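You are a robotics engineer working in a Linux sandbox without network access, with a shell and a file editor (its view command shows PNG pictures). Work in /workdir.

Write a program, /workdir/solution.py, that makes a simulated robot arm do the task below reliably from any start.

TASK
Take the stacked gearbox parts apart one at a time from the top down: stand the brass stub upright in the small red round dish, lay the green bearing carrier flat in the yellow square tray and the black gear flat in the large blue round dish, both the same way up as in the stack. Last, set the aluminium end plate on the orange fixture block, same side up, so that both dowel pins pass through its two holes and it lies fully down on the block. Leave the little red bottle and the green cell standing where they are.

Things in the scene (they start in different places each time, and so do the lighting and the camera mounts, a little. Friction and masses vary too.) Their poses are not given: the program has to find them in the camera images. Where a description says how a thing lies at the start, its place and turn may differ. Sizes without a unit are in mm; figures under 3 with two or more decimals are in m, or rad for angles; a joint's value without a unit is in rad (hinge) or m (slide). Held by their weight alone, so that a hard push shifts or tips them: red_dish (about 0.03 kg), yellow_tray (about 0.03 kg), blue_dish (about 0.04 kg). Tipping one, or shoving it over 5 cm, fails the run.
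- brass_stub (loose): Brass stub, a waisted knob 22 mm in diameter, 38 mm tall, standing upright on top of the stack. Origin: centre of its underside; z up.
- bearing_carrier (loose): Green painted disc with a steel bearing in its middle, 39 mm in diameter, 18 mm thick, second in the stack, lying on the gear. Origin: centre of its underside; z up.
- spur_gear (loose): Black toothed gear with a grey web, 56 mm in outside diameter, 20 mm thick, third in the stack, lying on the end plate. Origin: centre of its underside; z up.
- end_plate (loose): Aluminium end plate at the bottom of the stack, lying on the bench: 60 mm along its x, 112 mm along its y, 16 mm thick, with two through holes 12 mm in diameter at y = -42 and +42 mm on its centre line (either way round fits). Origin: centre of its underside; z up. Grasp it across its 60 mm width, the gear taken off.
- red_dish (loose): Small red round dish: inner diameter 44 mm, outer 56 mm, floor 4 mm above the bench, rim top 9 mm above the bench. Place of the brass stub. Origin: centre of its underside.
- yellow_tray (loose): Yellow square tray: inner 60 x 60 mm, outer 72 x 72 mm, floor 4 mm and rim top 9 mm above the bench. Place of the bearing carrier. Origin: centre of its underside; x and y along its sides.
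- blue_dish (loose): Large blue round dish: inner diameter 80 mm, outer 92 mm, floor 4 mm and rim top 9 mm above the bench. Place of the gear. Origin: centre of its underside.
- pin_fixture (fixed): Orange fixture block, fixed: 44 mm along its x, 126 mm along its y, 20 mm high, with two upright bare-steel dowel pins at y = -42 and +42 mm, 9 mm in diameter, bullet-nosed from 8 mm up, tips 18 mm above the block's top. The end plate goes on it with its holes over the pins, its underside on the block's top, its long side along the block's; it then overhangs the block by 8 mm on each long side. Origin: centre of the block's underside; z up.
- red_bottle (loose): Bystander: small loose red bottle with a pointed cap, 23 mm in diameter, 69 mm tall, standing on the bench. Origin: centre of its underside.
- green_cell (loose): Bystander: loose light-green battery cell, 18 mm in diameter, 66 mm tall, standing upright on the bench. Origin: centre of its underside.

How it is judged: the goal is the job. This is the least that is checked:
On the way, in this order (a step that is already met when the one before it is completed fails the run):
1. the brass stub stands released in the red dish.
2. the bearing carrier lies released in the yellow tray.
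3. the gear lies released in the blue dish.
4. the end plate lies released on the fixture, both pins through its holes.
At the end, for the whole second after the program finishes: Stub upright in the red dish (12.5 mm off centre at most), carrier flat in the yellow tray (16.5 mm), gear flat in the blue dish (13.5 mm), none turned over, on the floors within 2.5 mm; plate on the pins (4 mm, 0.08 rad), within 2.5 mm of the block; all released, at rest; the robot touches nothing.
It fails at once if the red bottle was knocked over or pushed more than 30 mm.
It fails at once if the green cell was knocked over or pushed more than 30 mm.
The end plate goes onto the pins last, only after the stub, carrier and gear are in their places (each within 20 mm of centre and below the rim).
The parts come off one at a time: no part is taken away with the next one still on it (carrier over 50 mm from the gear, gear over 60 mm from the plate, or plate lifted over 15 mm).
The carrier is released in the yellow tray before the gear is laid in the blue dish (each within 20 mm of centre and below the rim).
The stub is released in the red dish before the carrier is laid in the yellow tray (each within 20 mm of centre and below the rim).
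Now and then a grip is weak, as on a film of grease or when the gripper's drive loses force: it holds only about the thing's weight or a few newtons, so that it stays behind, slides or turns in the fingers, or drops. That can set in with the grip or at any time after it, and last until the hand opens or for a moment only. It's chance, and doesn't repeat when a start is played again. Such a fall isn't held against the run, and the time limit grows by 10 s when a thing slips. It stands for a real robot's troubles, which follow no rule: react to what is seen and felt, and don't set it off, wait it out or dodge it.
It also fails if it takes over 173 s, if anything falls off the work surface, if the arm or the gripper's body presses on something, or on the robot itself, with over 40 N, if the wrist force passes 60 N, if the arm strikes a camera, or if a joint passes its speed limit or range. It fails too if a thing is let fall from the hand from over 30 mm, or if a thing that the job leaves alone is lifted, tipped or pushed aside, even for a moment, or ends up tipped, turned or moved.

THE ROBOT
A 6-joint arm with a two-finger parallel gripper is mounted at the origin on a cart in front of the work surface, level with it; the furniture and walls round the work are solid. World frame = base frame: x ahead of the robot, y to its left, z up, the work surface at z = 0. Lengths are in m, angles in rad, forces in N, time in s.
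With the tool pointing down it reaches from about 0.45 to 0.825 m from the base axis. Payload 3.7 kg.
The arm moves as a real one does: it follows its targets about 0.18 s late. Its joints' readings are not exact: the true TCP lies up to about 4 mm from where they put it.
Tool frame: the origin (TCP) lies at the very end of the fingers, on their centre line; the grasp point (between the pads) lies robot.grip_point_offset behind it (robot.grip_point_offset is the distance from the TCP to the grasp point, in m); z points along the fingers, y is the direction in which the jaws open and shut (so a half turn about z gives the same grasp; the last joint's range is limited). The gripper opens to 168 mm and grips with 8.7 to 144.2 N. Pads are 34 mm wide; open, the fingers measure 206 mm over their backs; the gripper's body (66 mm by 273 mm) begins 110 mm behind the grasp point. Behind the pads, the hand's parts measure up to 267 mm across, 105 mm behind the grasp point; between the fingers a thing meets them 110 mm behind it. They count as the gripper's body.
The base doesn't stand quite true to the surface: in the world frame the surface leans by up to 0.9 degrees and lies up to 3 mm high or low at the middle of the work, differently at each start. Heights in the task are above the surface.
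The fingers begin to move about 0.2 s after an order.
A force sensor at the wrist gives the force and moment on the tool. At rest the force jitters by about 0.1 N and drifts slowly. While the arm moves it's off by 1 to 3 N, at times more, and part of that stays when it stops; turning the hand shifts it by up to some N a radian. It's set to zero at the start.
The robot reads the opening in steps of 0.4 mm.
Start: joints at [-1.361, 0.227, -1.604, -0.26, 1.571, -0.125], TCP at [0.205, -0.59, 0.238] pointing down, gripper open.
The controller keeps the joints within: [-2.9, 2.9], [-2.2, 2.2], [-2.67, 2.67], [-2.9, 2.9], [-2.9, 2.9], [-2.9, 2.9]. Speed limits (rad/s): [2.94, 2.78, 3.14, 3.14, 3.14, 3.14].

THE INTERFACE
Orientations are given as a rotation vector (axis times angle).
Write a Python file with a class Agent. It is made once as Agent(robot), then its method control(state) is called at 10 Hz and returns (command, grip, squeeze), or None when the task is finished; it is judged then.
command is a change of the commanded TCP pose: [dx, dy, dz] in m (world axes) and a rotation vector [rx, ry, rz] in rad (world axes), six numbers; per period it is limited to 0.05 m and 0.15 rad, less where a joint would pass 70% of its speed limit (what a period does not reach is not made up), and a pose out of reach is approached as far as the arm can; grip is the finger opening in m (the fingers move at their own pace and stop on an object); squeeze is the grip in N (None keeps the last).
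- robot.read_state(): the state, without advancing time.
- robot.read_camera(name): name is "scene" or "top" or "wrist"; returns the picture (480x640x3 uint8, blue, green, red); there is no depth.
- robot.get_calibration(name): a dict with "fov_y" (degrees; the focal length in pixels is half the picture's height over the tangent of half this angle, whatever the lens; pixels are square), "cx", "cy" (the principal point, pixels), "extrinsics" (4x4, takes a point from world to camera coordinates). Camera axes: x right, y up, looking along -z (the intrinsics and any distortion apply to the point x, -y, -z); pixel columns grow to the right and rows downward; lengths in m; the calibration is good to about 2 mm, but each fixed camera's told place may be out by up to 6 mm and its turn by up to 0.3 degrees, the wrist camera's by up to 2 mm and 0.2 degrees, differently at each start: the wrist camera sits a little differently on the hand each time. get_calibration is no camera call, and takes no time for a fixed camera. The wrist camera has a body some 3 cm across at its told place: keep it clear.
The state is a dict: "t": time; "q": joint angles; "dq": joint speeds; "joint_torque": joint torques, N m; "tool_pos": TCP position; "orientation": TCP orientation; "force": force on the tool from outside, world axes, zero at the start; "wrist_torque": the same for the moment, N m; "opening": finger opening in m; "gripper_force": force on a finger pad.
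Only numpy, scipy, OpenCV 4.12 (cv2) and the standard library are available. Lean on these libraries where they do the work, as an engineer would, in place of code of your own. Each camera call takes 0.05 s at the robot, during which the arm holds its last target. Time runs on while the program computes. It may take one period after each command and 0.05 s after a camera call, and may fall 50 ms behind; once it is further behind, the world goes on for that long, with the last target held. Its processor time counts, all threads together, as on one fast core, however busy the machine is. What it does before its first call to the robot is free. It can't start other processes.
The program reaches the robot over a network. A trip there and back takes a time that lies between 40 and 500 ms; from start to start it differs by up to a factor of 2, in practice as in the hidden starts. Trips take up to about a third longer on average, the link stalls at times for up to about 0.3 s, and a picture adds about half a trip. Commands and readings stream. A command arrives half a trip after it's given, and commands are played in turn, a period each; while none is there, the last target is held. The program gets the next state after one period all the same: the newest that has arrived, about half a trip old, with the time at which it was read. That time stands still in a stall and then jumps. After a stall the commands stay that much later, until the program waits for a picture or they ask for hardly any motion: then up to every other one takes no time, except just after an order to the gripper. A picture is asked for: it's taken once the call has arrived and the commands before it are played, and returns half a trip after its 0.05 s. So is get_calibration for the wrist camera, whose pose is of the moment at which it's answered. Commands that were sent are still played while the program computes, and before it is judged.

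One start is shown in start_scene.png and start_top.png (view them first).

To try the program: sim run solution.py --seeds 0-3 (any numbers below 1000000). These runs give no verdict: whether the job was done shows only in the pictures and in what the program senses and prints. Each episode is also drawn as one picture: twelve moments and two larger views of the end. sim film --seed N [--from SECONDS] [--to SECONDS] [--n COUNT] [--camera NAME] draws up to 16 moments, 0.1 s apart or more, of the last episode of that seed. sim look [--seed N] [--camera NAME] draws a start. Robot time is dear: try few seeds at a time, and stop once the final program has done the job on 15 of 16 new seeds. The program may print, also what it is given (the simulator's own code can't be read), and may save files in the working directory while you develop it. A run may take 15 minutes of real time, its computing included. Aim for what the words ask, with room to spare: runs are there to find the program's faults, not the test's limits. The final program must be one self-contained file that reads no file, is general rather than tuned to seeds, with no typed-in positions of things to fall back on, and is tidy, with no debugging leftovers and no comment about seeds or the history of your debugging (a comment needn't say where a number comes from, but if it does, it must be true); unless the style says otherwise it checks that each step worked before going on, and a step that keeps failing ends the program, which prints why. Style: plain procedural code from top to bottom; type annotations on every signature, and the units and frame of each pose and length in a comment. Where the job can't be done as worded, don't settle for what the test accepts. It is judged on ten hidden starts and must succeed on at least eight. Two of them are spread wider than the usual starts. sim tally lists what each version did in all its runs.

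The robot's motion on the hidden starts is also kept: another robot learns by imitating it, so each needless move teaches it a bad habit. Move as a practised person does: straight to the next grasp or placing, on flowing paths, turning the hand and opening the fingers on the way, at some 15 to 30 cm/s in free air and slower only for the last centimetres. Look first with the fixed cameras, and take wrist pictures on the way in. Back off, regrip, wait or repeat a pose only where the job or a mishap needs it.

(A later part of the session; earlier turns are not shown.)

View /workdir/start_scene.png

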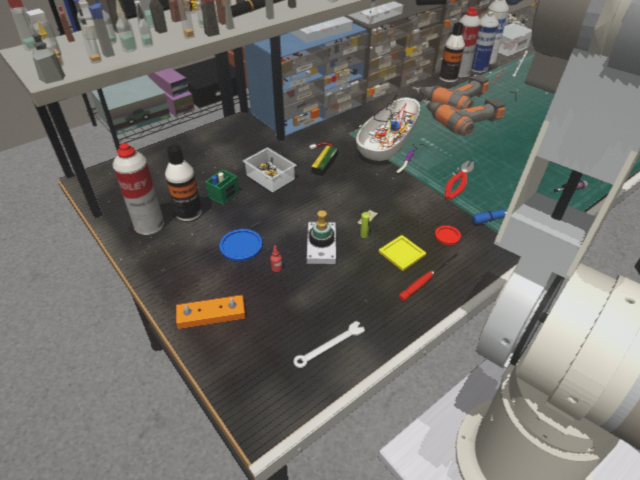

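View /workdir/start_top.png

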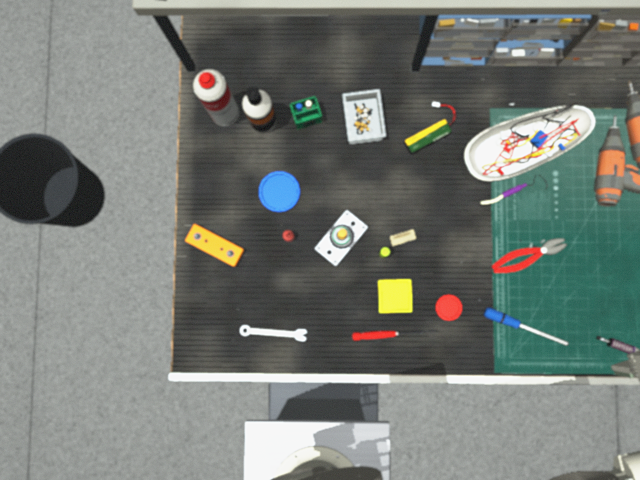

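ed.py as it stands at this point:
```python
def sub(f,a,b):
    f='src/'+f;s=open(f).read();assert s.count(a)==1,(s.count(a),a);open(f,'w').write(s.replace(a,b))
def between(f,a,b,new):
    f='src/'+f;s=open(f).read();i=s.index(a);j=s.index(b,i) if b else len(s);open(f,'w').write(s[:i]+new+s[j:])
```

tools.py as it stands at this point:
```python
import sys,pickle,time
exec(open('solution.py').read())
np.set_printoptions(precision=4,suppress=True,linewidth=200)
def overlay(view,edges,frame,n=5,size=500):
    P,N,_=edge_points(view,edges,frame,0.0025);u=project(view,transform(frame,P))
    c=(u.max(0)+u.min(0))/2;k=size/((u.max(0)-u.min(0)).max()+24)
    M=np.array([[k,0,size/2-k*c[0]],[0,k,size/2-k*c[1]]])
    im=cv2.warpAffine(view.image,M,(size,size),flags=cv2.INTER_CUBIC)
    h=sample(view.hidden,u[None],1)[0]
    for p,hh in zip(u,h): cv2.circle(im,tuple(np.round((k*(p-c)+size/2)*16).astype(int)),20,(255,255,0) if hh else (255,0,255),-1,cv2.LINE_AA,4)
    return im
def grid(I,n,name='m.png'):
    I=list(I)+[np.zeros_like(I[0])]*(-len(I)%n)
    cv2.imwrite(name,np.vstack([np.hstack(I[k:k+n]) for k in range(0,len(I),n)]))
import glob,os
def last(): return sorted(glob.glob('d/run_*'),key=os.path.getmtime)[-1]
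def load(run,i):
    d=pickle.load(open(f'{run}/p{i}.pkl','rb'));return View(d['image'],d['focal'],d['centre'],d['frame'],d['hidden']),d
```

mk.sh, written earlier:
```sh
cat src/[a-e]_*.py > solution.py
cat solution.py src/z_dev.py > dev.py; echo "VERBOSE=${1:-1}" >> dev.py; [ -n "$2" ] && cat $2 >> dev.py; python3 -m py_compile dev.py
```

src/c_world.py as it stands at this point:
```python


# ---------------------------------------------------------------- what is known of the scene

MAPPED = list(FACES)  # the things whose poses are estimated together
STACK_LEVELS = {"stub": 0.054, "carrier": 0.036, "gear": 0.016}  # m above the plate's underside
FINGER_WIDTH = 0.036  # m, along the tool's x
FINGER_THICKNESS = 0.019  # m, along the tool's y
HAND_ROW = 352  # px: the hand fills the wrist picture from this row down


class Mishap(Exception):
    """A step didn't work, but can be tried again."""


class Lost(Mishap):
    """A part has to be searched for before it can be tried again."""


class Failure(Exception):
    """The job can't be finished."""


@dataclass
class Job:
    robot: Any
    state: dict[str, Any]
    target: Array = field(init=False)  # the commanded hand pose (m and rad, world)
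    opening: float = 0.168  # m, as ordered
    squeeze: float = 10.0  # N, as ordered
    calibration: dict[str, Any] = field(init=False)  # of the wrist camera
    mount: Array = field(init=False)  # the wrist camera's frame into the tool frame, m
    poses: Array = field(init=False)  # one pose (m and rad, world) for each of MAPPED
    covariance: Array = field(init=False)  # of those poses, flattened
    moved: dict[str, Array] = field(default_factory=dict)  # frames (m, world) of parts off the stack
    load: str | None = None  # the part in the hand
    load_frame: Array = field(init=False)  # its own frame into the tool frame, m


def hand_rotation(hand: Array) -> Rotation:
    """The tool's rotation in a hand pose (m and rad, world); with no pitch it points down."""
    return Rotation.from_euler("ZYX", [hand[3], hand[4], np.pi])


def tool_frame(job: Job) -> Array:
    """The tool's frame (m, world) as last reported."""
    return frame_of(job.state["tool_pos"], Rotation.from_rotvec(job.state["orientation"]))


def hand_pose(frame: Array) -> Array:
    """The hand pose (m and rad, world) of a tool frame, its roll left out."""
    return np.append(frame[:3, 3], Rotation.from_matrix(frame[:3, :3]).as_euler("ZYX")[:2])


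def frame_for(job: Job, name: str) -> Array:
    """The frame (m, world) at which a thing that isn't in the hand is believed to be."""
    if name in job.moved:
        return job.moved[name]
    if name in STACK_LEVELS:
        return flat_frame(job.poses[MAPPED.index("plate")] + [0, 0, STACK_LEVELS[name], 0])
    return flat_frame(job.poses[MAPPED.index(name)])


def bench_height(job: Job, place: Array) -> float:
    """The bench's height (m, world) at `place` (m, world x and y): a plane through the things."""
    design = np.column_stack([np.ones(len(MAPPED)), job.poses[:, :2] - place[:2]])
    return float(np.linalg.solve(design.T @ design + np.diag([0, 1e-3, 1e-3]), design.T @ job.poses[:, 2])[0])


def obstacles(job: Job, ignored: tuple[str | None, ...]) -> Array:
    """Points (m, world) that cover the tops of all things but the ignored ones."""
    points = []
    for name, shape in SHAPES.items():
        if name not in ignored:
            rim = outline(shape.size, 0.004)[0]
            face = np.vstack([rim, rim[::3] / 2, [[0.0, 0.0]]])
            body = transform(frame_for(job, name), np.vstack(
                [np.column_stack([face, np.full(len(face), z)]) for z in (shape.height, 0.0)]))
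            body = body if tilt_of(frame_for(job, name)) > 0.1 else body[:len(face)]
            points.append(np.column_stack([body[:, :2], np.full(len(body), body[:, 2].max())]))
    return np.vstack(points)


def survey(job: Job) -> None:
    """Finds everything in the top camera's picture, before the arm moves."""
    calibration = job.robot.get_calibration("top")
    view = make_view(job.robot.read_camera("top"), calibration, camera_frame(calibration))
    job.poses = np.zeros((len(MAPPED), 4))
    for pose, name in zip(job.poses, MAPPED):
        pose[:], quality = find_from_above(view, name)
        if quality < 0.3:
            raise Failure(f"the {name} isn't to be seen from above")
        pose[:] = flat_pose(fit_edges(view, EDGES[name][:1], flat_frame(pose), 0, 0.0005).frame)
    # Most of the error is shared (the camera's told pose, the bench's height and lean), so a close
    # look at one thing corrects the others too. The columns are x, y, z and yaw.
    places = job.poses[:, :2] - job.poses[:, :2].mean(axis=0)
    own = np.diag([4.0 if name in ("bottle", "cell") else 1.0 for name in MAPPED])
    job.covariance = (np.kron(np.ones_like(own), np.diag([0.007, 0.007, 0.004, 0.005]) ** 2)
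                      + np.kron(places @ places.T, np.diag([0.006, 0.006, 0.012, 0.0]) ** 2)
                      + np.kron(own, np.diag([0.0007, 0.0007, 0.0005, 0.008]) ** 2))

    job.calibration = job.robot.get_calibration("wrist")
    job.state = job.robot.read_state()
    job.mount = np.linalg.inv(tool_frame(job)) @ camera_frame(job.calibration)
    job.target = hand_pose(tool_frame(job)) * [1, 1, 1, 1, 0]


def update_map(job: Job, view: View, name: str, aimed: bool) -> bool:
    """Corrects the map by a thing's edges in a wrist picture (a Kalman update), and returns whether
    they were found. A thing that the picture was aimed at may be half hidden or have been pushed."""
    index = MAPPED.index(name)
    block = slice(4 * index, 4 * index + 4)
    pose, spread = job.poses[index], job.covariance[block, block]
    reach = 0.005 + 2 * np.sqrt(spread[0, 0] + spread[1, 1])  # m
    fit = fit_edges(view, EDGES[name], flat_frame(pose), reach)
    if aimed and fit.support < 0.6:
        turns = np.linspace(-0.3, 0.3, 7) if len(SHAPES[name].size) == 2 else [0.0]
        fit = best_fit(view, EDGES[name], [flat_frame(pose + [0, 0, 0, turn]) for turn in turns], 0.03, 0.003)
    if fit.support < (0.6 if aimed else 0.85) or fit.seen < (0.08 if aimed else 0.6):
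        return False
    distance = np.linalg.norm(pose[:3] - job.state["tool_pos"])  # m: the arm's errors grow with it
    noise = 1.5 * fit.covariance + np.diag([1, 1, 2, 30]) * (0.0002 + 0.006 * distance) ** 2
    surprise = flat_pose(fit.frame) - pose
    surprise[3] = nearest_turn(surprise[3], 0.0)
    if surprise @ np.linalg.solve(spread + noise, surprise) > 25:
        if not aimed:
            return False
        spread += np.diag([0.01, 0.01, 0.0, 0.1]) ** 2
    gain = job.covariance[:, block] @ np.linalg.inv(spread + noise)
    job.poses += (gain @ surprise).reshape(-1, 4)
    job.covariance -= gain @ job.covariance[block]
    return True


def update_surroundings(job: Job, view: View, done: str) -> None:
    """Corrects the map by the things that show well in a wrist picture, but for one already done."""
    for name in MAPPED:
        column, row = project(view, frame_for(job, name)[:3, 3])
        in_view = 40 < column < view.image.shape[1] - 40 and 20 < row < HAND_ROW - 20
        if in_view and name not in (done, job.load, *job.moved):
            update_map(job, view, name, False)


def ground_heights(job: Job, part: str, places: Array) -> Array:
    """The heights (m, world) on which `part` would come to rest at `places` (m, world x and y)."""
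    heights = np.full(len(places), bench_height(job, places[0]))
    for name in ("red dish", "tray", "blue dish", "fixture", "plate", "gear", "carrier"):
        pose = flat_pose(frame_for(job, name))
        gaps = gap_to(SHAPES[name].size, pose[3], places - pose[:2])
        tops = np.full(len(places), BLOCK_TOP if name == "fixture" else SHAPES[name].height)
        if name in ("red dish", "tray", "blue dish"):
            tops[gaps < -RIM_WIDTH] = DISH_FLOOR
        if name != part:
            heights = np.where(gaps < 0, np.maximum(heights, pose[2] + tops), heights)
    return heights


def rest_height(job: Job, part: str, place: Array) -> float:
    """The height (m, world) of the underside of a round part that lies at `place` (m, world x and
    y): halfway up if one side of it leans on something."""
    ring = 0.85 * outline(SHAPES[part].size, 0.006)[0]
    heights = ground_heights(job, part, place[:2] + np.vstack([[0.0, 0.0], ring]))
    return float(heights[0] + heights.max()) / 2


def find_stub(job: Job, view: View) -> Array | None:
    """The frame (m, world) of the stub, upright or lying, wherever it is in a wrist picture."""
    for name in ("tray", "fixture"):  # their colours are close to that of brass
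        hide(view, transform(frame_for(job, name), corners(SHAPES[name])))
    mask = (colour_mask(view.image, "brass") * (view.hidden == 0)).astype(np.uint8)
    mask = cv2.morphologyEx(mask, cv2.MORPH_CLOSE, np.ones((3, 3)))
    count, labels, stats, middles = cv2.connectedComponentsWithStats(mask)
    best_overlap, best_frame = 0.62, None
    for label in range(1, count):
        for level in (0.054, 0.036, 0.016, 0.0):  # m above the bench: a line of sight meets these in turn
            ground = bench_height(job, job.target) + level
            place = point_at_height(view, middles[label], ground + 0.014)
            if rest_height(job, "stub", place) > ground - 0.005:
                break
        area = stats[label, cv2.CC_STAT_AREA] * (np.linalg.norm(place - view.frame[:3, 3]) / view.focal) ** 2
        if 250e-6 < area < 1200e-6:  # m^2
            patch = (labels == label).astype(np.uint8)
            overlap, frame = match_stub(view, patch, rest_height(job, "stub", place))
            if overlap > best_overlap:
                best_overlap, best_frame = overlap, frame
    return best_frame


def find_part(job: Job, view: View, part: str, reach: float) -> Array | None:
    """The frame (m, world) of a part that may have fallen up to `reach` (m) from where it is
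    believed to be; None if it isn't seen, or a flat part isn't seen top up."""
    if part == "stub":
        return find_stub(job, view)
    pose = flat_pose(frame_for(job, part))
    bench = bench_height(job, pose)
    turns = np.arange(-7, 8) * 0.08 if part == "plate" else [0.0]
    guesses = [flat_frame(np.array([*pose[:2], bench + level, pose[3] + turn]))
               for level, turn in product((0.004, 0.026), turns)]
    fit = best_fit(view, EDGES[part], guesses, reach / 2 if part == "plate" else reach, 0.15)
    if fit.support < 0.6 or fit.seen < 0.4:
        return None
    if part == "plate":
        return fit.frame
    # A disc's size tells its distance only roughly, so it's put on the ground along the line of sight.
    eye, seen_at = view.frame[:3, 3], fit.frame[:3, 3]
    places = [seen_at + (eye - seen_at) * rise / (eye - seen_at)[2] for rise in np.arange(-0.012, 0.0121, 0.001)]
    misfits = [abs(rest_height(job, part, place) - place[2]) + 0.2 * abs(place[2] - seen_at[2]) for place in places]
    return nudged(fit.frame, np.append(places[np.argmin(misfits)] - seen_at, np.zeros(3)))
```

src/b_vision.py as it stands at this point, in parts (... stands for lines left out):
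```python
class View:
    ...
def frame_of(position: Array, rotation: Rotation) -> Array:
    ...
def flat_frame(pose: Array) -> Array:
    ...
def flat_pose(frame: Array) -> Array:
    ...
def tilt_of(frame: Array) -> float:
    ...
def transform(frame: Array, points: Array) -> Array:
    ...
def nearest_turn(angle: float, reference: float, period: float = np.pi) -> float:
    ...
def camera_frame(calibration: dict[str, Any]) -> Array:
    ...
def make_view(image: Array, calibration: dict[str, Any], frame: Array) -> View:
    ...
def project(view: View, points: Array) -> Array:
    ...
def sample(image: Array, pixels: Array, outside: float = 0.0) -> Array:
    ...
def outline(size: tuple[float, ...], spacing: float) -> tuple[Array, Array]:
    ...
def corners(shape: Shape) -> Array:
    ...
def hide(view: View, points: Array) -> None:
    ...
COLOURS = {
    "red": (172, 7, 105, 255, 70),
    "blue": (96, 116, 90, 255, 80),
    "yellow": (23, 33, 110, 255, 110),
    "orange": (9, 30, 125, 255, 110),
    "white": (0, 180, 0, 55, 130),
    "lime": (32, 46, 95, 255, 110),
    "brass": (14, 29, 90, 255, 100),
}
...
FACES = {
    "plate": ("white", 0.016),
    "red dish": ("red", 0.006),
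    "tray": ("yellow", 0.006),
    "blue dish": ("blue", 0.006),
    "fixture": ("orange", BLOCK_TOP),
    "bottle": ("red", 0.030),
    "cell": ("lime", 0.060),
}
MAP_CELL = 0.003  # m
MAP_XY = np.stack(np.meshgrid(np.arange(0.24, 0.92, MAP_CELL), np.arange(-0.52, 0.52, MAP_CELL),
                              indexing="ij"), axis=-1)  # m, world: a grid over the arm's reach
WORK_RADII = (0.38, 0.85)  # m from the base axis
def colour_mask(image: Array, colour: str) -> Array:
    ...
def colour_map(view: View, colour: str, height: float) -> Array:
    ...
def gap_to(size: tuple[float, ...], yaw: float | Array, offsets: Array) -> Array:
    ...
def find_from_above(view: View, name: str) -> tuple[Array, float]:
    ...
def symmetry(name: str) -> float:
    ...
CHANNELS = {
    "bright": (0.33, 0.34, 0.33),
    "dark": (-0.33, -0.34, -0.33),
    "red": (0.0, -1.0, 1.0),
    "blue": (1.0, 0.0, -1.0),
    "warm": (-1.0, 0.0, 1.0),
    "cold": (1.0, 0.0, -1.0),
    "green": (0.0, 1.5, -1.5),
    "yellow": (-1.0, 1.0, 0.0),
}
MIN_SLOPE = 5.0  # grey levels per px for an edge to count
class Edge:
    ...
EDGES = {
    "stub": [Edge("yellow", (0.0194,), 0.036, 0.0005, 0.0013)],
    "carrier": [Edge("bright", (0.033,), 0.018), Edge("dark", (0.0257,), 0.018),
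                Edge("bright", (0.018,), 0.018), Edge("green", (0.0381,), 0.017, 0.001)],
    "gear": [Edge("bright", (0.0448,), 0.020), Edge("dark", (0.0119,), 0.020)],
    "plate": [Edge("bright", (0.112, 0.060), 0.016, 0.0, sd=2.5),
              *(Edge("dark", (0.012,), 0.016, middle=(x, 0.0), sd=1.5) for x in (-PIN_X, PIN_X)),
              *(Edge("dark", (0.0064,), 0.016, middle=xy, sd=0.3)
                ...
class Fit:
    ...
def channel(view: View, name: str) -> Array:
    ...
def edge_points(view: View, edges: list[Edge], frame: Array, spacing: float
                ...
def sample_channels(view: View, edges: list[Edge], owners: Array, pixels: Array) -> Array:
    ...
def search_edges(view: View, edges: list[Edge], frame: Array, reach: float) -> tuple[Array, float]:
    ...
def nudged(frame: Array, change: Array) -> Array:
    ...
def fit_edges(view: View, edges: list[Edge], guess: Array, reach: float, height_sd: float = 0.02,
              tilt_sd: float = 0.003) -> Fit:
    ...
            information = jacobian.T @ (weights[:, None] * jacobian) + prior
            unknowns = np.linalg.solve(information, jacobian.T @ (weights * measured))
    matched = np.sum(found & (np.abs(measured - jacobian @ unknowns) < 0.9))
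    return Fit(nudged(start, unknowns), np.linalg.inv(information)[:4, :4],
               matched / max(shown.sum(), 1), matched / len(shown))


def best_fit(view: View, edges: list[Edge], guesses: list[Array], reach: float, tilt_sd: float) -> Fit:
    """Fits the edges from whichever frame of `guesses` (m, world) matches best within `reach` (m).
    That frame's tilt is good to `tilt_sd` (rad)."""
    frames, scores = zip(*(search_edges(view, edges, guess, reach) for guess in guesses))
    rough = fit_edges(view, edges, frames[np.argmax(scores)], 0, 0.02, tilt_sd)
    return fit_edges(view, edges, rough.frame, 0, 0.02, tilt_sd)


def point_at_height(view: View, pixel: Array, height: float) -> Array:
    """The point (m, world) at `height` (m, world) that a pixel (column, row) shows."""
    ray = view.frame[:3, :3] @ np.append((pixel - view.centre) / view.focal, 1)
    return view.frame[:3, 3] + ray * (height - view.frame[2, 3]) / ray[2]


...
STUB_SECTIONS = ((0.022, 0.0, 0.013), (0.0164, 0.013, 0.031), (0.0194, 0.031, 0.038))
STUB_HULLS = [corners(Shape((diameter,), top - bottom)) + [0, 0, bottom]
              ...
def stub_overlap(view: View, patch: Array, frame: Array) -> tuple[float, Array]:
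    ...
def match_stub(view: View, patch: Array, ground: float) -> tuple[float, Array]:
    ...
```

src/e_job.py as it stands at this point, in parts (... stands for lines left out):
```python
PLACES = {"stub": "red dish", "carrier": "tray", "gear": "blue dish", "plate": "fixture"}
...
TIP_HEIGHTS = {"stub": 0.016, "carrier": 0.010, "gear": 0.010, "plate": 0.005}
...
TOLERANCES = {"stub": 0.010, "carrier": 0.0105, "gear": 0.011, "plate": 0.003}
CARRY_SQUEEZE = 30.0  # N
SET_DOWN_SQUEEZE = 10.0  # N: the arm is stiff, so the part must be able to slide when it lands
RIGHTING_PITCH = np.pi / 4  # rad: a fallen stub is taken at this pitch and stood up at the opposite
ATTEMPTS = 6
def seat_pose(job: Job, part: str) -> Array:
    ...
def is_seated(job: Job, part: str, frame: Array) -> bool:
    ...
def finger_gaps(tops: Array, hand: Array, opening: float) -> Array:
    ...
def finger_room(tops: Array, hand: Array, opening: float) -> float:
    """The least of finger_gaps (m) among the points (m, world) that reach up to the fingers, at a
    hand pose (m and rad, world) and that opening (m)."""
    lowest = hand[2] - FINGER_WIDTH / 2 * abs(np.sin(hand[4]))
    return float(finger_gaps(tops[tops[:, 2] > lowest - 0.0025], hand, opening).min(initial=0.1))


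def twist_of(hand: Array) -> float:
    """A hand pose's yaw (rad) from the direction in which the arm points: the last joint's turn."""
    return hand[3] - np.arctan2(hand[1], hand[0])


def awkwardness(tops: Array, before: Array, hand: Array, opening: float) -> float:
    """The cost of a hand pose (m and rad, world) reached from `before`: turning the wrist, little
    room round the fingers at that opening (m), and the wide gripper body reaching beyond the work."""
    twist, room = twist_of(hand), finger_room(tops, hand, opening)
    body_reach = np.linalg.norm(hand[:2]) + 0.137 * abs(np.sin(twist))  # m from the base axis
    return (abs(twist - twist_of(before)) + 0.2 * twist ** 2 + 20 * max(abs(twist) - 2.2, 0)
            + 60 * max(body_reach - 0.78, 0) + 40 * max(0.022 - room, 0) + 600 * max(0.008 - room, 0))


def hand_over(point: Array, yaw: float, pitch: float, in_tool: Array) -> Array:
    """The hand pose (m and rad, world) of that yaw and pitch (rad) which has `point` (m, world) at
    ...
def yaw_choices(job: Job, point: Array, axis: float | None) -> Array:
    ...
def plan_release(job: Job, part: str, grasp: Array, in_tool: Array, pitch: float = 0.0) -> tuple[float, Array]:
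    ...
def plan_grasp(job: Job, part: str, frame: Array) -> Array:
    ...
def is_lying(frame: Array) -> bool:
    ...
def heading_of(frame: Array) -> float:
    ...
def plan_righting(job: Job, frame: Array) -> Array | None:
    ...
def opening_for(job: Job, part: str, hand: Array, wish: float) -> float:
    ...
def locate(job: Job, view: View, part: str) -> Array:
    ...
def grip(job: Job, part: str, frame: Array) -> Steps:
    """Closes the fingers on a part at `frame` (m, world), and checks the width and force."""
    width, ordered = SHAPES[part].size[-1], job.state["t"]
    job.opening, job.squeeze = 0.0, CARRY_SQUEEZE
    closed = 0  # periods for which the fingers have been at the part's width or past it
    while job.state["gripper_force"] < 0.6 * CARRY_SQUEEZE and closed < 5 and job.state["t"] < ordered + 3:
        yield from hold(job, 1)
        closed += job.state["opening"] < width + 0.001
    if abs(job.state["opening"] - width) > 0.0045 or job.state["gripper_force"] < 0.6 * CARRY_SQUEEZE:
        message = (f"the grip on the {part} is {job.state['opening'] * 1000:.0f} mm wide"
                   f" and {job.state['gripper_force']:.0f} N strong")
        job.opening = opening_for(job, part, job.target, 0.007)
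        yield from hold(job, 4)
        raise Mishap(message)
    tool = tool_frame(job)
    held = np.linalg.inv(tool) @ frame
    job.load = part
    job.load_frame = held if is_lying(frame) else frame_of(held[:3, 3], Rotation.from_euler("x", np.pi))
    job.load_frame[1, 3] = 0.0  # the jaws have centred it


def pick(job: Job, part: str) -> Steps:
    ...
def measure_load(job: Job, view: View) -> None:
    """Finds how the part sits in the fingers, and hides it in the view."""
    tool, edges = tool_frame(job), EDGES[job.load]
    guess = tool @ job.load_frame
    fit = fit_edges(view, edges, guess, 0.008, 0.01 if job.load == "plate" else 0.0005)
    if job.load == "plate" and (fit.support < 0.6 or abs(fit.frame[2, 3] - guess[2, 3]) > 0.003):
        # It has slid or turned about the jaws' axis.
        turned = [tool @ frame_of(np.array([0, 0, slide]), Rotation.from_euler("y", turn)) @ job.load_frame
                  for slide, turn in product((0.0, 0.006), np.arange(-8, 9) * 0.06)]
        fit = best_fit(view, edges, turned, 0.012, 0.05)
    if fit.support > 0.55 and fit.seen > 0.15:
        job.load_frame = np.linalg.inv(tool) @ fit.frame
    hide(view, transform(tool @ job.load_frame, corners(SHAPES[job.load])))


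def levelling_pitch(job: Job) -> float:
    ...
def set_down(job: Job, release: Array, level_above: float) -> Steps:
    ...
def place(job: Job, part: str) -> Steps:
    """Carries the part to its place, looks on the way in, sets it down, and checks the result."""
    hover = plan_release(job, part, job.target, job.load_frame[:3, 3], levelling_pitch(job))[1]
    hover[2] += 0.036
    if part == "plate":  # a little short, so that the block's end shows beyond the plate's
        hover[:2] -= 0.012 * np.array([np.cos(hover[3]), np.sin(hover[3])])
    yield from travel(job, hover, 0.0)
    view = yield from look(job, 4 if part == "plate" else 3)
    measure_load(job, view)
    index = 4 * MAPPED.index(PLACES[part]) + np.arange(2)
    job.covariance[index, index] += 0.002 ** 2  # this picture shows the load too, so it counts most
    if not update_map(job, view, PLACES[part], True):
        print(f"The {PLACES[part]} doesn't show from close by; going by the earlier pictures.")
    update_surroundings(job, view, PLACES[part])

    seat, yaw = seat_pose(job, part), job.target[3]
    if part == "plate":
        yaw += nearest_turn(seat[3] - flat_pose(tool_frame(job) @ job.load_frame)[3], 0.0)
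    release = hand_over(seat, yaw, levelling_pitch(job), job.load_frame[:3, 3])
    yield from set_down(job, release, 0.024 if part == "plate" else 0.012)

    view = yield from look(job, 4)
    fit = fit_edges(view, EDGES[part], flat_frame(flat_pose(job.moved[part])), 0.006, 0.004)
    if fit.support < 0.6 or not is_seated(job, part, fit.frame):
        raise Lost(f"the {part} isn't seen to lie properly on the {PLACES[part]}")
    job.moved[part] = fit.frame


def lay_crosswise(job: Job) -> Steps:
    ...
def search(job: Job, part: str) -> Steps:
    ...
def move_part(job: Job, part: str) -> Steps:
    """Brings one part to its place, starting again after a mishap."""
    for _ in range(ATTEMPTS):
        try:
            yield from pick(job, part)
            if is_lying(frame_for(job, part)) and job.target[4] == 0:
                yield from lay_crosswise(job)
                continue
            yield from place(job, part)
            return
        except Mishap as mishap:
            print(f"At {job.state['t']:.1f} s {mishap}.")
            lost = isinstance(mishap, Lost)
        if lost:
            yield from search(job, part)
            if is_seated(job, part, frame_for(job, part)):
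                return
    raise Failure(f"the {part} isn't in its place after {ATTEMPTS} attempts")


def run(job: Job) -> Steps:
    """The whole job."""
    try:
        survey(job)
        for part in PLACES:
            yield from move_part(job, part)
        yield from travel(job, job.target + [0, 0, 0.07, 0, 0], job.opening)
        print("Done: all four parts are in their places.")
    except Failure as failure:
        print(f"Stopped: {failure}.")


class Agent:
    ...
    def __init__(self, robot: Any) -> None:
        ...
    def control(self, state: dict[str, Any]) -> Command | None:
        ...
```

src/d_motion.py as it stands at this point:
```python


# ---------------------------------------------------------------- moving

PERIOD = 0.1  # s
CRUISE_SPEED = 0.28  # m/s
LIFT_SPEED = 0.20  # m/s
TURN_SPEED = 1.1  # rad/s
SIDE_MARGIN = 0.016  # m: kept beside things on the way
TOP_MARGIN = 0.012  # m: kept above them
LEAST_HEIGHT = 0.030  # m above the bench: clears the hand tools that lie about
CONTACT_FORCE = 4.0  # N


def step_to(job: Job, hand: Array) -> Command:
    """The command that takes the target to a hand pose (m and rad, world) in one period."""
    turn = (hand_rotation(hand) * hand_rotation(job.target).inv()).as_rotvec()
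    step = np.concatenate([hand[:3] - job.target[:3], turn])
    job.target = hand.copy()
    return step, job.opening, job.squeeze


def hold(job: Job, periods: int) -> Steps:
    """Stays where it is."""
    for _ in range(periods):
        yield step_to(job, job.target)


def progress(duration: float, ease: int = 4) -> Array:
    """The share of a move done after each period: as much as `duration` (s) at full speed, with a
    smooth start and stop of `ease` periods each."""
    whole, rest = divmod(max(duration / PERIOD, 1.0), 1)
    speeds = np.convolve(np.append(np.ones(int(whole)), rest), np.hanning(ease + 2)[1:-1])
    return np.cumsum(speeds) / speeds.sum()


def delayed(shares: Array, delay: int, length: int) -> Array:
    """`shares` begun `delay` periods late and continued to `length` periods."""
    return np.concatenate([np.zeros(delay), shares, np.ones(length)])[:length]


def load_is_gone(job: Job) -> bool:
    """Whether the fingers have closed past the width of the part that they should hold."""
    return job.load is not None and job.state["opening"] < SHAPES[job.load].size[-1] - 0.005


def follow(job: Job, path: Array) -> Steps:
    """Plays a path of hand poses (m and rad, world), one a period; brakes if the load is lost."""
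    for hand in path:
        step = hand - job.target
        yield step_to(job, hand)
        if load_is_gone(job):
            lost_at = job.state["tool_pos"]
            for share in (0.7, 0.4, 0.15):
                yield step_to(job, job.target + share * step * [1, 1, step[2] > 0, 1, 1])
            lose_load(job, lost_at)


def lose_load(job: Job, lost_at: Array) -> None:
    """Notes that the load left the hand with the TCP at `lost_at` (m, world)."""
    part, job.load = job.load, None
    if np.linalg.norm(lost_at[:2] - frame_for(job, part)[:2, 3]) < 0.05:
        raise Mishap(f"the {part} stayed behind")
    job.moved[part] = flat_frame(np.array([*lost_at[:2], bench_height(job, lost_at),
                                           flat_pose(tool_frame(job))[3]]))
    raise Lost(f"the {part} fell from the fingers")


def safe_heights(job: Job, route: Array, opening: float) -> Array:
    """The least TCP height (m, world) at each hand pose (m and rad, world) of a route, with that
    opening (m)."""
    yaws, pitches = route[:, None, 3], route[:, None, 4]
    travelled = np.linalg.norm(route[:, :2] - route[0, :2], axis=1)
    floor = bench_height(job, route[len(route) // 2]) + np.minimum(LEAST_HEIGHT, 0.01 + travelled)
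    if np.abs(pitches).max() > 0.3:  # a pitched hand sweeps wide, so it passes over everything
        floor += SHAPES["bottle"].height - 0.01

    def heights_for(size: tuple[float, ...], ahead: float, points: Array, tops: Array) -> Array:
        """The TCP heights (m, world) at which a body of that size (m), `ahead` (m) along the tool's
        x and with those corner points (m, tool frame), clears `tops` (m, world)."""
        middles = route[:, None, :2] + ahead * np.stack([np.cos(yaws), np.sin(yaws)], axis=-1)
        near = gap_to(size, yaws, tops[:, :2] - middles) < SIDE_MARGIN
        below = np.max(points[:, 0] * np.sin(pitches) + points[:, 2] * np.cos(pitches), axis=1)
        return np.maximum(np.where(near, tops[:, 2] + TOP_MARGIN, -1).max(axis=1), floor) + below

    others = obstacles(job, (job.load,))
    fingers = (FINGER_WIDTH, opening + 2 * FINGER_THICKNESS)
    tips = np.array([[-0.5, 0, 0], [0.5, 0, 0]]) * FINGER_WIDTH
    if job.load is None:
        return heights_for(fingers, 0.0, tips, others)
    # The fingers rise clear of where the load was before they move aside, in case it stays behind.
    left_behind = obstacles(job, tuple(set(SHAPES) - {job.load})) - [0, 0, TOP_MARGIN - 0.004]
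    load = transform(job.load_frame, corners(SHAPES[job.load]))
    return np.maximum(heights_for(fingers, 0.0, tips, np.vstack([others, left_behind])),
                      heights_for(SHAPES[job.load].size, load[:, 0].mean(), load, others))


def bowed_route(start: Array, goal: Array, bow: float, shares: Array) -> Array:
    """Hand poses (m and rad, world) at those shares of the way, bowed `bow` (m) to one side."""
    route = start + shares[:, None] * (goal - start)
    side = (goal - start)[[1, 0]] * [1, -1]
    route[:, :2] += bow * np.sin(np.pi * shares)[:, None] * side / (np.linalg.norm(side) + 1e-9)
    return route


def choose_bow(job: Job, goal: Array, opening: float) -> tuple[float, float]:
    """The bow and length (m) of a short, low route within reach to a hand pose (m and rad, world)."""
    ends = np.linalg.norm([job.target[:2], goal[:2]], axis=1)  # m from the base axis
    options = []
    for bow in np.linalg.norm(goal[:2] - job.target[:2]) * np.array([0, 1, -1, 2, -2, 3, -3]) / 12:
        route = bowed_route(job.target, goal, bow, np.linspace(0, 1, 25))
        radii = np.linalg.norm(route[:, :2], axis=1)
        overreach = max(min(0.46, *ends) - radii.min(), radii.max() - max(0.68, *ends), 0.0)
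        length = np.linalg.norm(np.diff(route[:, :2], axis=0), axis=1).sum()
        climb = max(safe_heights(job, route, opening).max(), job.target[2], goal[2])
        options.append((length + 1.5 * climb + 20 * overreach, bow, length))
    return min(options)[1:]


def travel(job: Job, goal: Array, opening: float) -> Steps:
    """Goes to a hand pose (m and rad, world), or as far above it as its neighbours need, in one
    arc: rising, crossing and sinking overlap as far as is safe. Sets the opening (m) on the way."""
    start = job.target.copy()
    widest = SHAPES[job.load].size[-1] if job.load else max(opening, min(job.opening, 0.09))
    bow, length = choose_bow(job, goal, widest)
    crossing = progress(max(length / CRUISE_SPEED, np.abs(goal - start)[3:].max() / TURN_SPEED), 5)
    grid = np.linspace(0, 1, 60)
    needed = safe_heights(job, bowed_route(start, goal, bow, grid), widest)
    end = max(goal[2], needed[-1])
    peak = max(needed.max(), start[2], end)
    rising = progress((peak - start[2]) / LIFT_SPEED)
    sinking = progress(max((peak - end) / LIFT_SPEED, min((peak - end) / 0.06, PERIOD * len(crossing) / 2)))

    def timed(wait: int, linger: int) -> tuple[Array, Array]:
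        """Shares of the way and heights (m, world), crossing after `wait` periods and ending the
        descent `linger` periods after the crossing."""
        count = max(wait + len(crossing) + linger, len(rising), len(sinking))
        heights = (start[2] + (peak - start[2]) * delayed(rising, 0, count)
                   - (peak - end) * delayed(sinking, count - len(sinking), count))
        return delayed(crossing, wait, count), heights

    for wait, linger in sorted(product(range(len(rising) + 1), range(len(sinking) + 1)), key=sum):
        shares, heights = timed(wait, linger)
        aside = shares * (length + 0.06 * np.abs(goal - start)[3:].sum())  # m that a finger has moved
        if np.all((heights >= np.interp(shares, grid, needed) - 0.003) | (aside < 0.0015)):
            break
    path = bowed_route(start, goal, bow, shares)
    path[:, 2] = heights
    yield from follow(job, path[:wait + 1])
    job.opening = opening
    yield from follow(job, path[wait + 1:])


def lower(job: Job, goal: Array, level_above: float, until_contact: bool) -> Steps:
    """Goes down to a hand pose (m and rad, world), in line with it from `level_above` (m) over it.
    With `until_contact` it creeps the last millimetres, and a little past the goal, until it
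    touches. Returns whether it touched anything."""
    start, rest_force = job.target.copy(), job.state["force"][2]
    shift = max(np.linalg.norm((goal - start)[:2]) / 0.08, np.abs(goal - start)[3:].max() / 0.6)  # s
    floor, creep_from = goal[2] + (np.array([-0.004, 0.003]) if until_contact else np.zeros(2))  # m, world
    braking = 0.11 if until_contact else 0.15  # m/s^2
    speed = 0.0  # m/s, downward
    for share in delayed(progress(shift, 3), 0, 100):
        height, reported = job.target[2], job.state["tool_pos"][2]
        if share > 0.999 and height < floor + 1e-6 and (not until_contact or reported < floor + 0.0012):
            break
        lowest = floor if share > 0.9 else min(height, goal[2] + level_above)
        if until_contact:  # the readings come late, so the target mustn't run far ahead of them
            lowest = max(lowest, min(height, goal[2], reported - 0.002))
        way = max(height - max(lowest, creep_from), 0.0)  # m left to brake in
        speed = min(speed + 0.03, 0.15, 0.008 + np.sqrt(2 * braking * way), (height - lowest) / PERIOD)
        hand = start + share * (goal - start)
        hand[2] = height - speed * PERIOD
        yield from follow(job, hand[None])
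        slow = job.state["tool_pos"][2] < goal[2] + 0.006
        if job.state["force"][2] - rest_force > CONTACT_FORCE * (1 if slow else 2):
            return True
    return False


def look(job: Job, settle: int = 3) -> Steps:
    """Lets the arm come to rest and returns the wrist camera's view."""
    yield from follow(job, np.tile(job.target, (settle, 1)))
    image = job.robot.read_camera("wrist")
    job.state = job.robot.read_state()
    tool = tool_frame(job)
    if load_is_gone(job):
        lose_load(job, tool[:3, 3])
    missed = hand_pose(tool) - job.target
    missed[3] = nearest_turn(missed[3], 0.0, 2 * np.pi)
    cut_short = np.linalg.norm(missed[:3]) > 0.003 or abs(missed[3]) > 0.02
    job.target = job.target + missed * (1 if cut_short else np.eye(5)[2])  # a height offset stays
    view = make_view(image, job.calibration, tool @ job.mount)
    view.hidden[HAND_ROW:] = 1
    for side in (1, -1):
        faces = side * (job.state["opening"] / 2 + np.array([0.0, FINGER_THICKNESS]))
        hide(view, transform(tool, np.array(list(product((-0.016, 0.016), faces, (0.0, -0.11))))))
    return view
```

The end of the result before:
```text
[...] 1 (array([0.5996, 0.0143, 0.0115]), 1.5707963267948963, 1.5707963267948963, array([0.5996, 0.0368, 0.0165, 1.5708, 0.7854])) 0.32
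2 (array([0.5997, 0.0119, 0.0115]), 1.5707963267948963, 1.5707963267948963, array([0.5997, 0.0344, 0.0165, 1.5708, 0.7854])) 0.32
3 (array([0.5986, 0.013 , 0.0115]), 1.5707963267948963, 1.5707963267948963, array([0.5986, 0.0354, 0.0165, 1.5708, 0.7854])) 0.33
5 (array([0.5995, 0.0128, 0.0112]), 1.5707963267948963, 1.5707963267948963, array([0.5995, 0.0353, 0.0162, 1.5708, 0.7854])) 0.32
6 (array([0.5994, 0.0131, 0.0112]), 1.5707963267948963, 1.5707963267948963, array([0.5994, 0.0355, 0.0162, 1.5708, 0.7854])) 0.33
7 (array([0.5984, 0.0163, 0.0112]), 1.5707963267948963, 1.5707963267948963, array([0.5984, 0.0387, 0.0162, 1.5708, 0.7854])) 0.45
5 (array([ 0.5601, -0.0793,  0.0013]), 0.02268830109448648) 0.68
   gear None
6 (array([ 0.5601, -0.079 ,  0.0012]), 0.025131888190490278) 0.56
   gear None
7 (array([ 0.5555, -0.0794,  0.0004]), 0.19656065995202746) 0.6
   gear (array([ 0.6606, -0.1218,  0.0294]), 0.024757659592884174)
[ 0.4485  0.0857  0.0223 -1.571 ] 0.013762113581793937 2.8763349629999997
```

```bash
cd /workdir; python3 - <<'E'
from ed import *
between('c_world.py','    fit = best_fit(view, EDGES[part], guesses, reach / 2',None,'''    start = best_start(view, EDGES[part], guesses, reach / 2 if part == "plate" else reach)
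    fit = refit(view, EDGES[part], start, 0.15 if part == "plate" else 0.003)
    if fit.support < 0.85:  # it may lean on something
        fit = refit(view, EDGES[part], start, 0.3)
    if fit.support < 0.6 or fit.seen < 0.4:
        return None
    if part == "plate":
        return fit.frame
    # A disc's size tells its distance only roughly, so it's put on the ground along the line of sight.
    eye, half = view.frame[:3, 3], np.array([0, 0, SHAPES[part].height / 2])
    middle = transform(fit.frame, half)
    rises = np.arange(-12, 13) * 0.001  # m
    places = middle - half + np.outer(rises, (eye - middle) / (eye - middle)[2])
    misfits = np.abs([rest_height(job, part, place) - place[2] for place in places]) + 0.2 * np.abs(rises)
    return flat_frame(np.append(places[np.argmin(misfits)], 0.0))
''')
between('b_vision.py','def best_fit','def point_at_height','''def best_start(view: View, edges: list[Edge], guesses: list[Array], reach: float) -> Array:
    """The frame (m, world) that matches best within `reach` (m) of any of the frames `guesses`."""
    frames, scores = zip(*(search_edges(view, edges, guess, reach) for guess in guesses))
    return frames[np.argmax(scores)]


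def refit(view: View, edges: list[Edge], start: Array, tilt_sd: float) -> Fit:
    """Fits twice over from a rough frame (m, world) whose tilt is good to `tilt_sd` (rad)."""
    return fit_edges(view, edges, fit_edges(view, edges, start, 0, 0.02, tilt_sd).frame, 0, 0.02, tilt_sd)


''')
sub('c_world.py','''        fit = best_fit(view, EDGES[name], [flat_frame(pose + [0, 0, 0, turn]) for turn in turns], 0.03, 0.003)
''','''        guesses = [flat_frame(pose + [0, 0, 0, turn]) for turn in turns]
        fit = refit(view, EDGES[name], best_start(view, EDGES[name], guesses, 0.03), 0.003)
''')
sub('e_job.py','fit = best_fit(view, edges, turned, 0.012, 0.05)','fit = refit(view, edges, best_start(view, edges, turned, 0.012), 0.05)')
sub('c_world.py','def update_map','''def loosen(job: Job, name: str, shift: float, turn: float) -> None:
    """Allows the next picture to correct a mapped thing by a further `shift` (m) and `turn` (rad)."""
    indices = 4 * MAPPED.index(name) + np.arange(4)
    job.covariance[indices, indices] += np.array([shift, shift, 0.0, turn]) ** 2


def update_map''')
sub('c_world.py','spread += np.diag([0.01, 0.01, 0.0, 0.1]) ** 2\n','loosen(job, name, 0.01, 0.1)\n')
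sub('c_world.py','np.linalg.inv(spread + noise)','np.linalg.inv(job.covariance[block, block] + noise)')
sub('e_job.py','''    index = 4 * MAPPED.index(PLACES[part]) + np.arange(2)
    job.covariance[index, index] += 0.002 ** 2  # this''','''    loosen(job, PLACES[part], 0.002, 0.0)  # this''')
sub('e_job.py','''    closed = 0  # periods''','''    loosen(job, "plate", 0.001, 0.01)  # closing may nudge the stack
    closed = 0  # periods''')
sub('e_job.py','and job.target[4] == 0:','and abs(job.target[4]) < RIGHTING_PITCH / 2:')
sub('e_job.py','''        yield from travel(job, job.target + [0, 0, 0.07, 0, 0], job.opening)
''','''        clear = max(seat_pose(job, "plate")[2] + 0.07 - job.target[2], 0.0)  # m still to rise
        yield from travel(job, job.target + [0, 0, clear, 0, 0], job.opening)
''')
sub('d_motion.py','''    part, job.load = job.load, None
''','''    part, job.load = job.load, None
    job.opening = SHAPES[part].size[-1] + 0.004
''')
sub('d_motion.py','''        if np.all((heights >= np.interp(shares, grid, needed) - 0.003) | (aside < 0.0015)):
            break''','''        clear = heights >= np.interp(shares, grid, needed) - 0.003
        if np.all(clear | (aside < 0.0015)):
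            break''')
sub('d_motion.py','''path[:wait + 1])''','''path[:np.argmax(clear)])''')
sub('d_motion.py','''path[wait + 1:])''','''path[np.argmax(clear):])''')
E
cat > hook2.py <<'E'
def glide(job,goal,T):
    s=job.target.copy();yield from follow(job,s+progress(T)[:,None]*(np.array(goal)-s))
_place=place;DONE=set()
def place(job,part):
    if part in DONE or part not in WHICH:
        yield from _place(job,part);return
    DONE.add(part);seat=seat_pose(job,part);g=job.target.copy();g[4]=0
    if part=='stub':
        tops=obstacles(job,('stub',));C=[np.array([r*np.cos(b),r*np.sin(b),.03,b+STUBYAW,.7]) for r in np.arange(.55,.66,.02) for b in np.arange(-.3,.3,.04)]
        g=C[np.argmax([finger_room(tops,c*[1,1,.5,1,1],.05) for c in C])];b=bench_height(job,g);g[2]=0
        low=transform(frame_of(g[:3],hand_rotation(g))@job.load_frame,corners(SHAPES[part]))[:,2].min();g[2]=b+max(.008-low,.03)
    elif part=='carrier': g[:3]=seat[:3]+[.028*np.cos(seat[3]),.028*np.sin(seat[3]),.025]
    elif part=='gear':
        p=flat_pose(frame_for(job,'plate'));g[:3]=p[:3]+[-.042*np.sin(p[3]),.042*np.cos(p[3]),.032]
    else:
        g=plan_release(job,part,job.target,job.load_frame[:3,3])[1]+[.004,.011,.022,.12,0]
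    yield from travel(job,g+[0,0,.01,0,0],0);yield from glide(job,g,.8);yield from hold(job,4)
    job.load=None;job.opening=SHAPES[part].size[-1]+.02;yield from hold(job,10);P('staged',part)
    job.moved[part]=flat_frame(np.array([g[0]+.02,g[1]-.01,0,g[3]]));raise Lost('staged')
WHICH=('stub','carrier','gear','plate');STUBYAW=.9
E
sh mk.sh 0 hook2.py; sim run dev.py --seeds 6; cat > all.py <<'E'
from tools import *
r=sys.argv[1] if sys.argv[1]!='-' else last();ids=[int(a) for a in sys.argv[2:]] or range(len(glob.glob(r+'/p*.pkl')));I=[]
for i in ids:
    v,d=load(r,i);im=cv2.resize(v.image[40:390,90:490],None,fx=1,fy=1);cv2.putText(im,f"{i} t={d['state']['t']:.1f}",(5,20),0,.6,(0,255,0),2);I.append(im)
grid(I,5)
E
python3 all.py -
```

View /workdir/m.png

```text
seed 6: stopped at 39.21 s: the arm or the gripper's body pressed on something with over 40 N (gripper body/arm wrist3 on c_can2_c1) (39.21 s, 0.56 s of it while the program computed)
  peaks (forces smoothed over 0.04 s; joint_speed as a share of its limit): {'wrist_N': 73.27, 'joint_speed': 0.6}
  printed:
    d/run_73ecee
    [ 10.1] staged stub
    At 10.1 s staged.
    [ 19.6] lower stub touch True meas-goal -0.0 cmd-goal -1.6 [-0.8 -0.1  4.5]
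    [ 33.4] lower stub touch True meas-goal -1.2 cmd-goal -2.8 [-0.3 -0.9  6.4]
seed 6 drawn, picture: /workdir/pics/film_13_6.png
1 run
```

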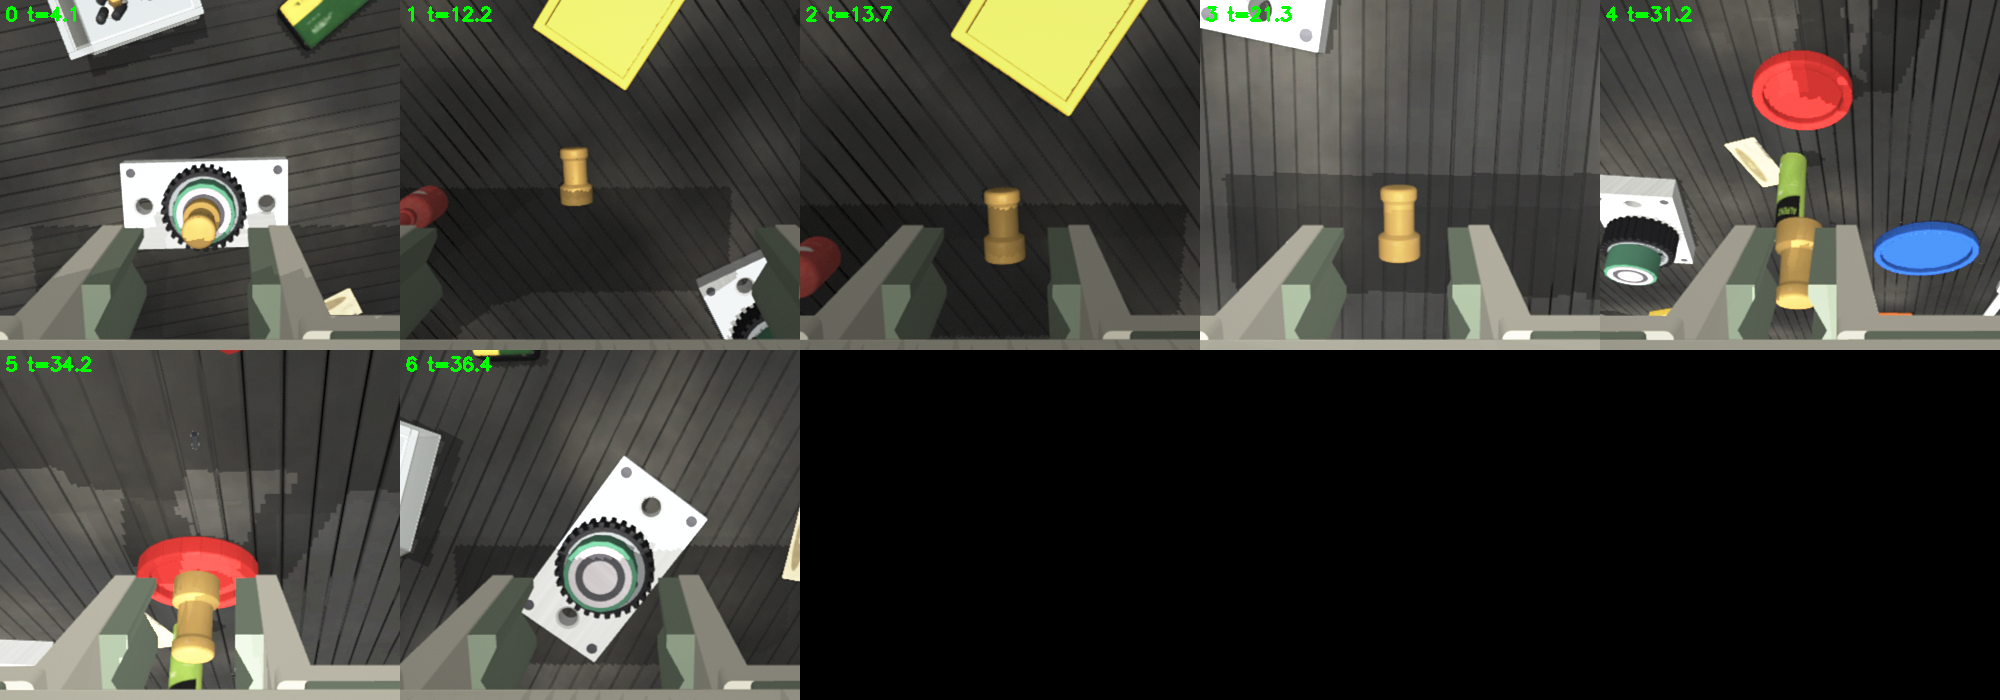

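```bash
cd /workdir; python3 - <<'E'
from tools import *
from scipy.optimize import least_squares
D=pickle.load(open('d/p0.pkl','rb'))
V=[make_view(D[c][0],D[c][1],camera_frame(D[c][1])) for c in ('top','scene')]
for a,b in (((207,87),(110,146)),((254,100),(162,147))):
    print(least_squares(lambda p:np.r_[project(V[0],p)-a,project(V[1],p)-b],[.8,.2,.2]).x)
from ed import *
sub('d_motion.py','''        floor += SHAPES["bottle"].height - 0.01
''','''        floor += SHAPES["bottle"].height - 0.01
    floor = np.where([body_reach(hand) > ARM_REACH for hand in route], np.maximum(floor, OVERHANG_HEIGHT), floor)
''')
sub('d_motion.py','def safe_heights','''def twist_of(hand: Array) -> float:
    """A hand pose's yaw (rad) from the direction in which the arm points: the last joint's turn."""
    return hand[3] - np.arctan2(hand[1], hand[0])


def body_reach(hand: Array) -> float:
    """How far (m) from the base axis the gripper's body reaches at a hand pose (m and rad, world)."""
    return np.linalg.norm(hand[:2]) + np.abs([np.cos(twist_of(hand)), np.sin(twist_of(hand))]) @ BODY_SIZE / 2


def safe_heights''')
sub('d_motion.py','CONTACT_FORCE = 4.0','''BODY_SIZE = np.array([0.066, 0.273])  # m, along the tool's x and y
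ARM_REACH = 0.825  # m from the base axis: tall clutter may stand beyond it
OVERHANG_HEIGHT = 0.11  # m, world: the least TCP height on the way while the body is out there
CONTACT_FORCE = 4.0''')
between('e_job.py','def twist_of','def awkwardness','')
sub('e_job.py','''    body_reach = np.linalg.norm(hand[:2]) + 0.137 * abs(np.sin(twist))  # m from the base axis
''','')
sub('e_job.py','max(body_reach - 0.78, 0)','max(body_reach(hand) - 0.79, 0)')
E
sed -i "s/WHICH=('stub',/WHICH=(/; s/seat=seat_pose(job,part);g=job.target.copy();g\[4\]=0/seat=seat_pose(job,part);g=job.target.copy() if part=='gear' else plan_release(job,part,job.target,job.load_frame[:3,3])[1];g[4]=0/" hook2.py
sh mk.sh 0 hook2.py; sim run dev.py --seeds 4;python3 all.py -
```

View /workdir/m.png

```text
[0.851  0.2131 0.219 ]
[0.8373 0.124  0.1803]
seed 4: ran (55.91 s, 0.62 s of it while the program computed)
  peaks (forces smoothed over 0.04 s; joint_speed as a share of its limit): {'wrist_N': 25.72, 'joint_speed': 0.23}
  printed:
    d/run_27f5e6
    [  9.4] lower stub touch True meas-goal 7.1 cmd-goal 0.2 [-4.9 -0.9 26.1]
    [ 18.2] staged carrier
    At 18.2 s staged.
    [ 25.9] lower carrier touch True meas-goal 0.9 cmd-goal -1.0 [ 1.2 -0.6  4.5]
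    [ 33.8] staged gear
    At 33.8 s staged.
    At 39.1 s the gear stayed behind.
    At 42.6 s the grip on the gear is 1 mm wide and 6 N strong.
    At 46.7 s the grip on the gear is 1 mm wide and 2 N strong.
    At 50.9 s the grip on the gear is 0 mm wide and 0 N strong.
    At 54.4 s the grip on the gear is 1 mm wide and 0 N strong.
    Stopped: the gear isn't in its place after 6 attempts.
seed 4 drawn, picture: /workdir/pics/film_14_4.png
1 run
```

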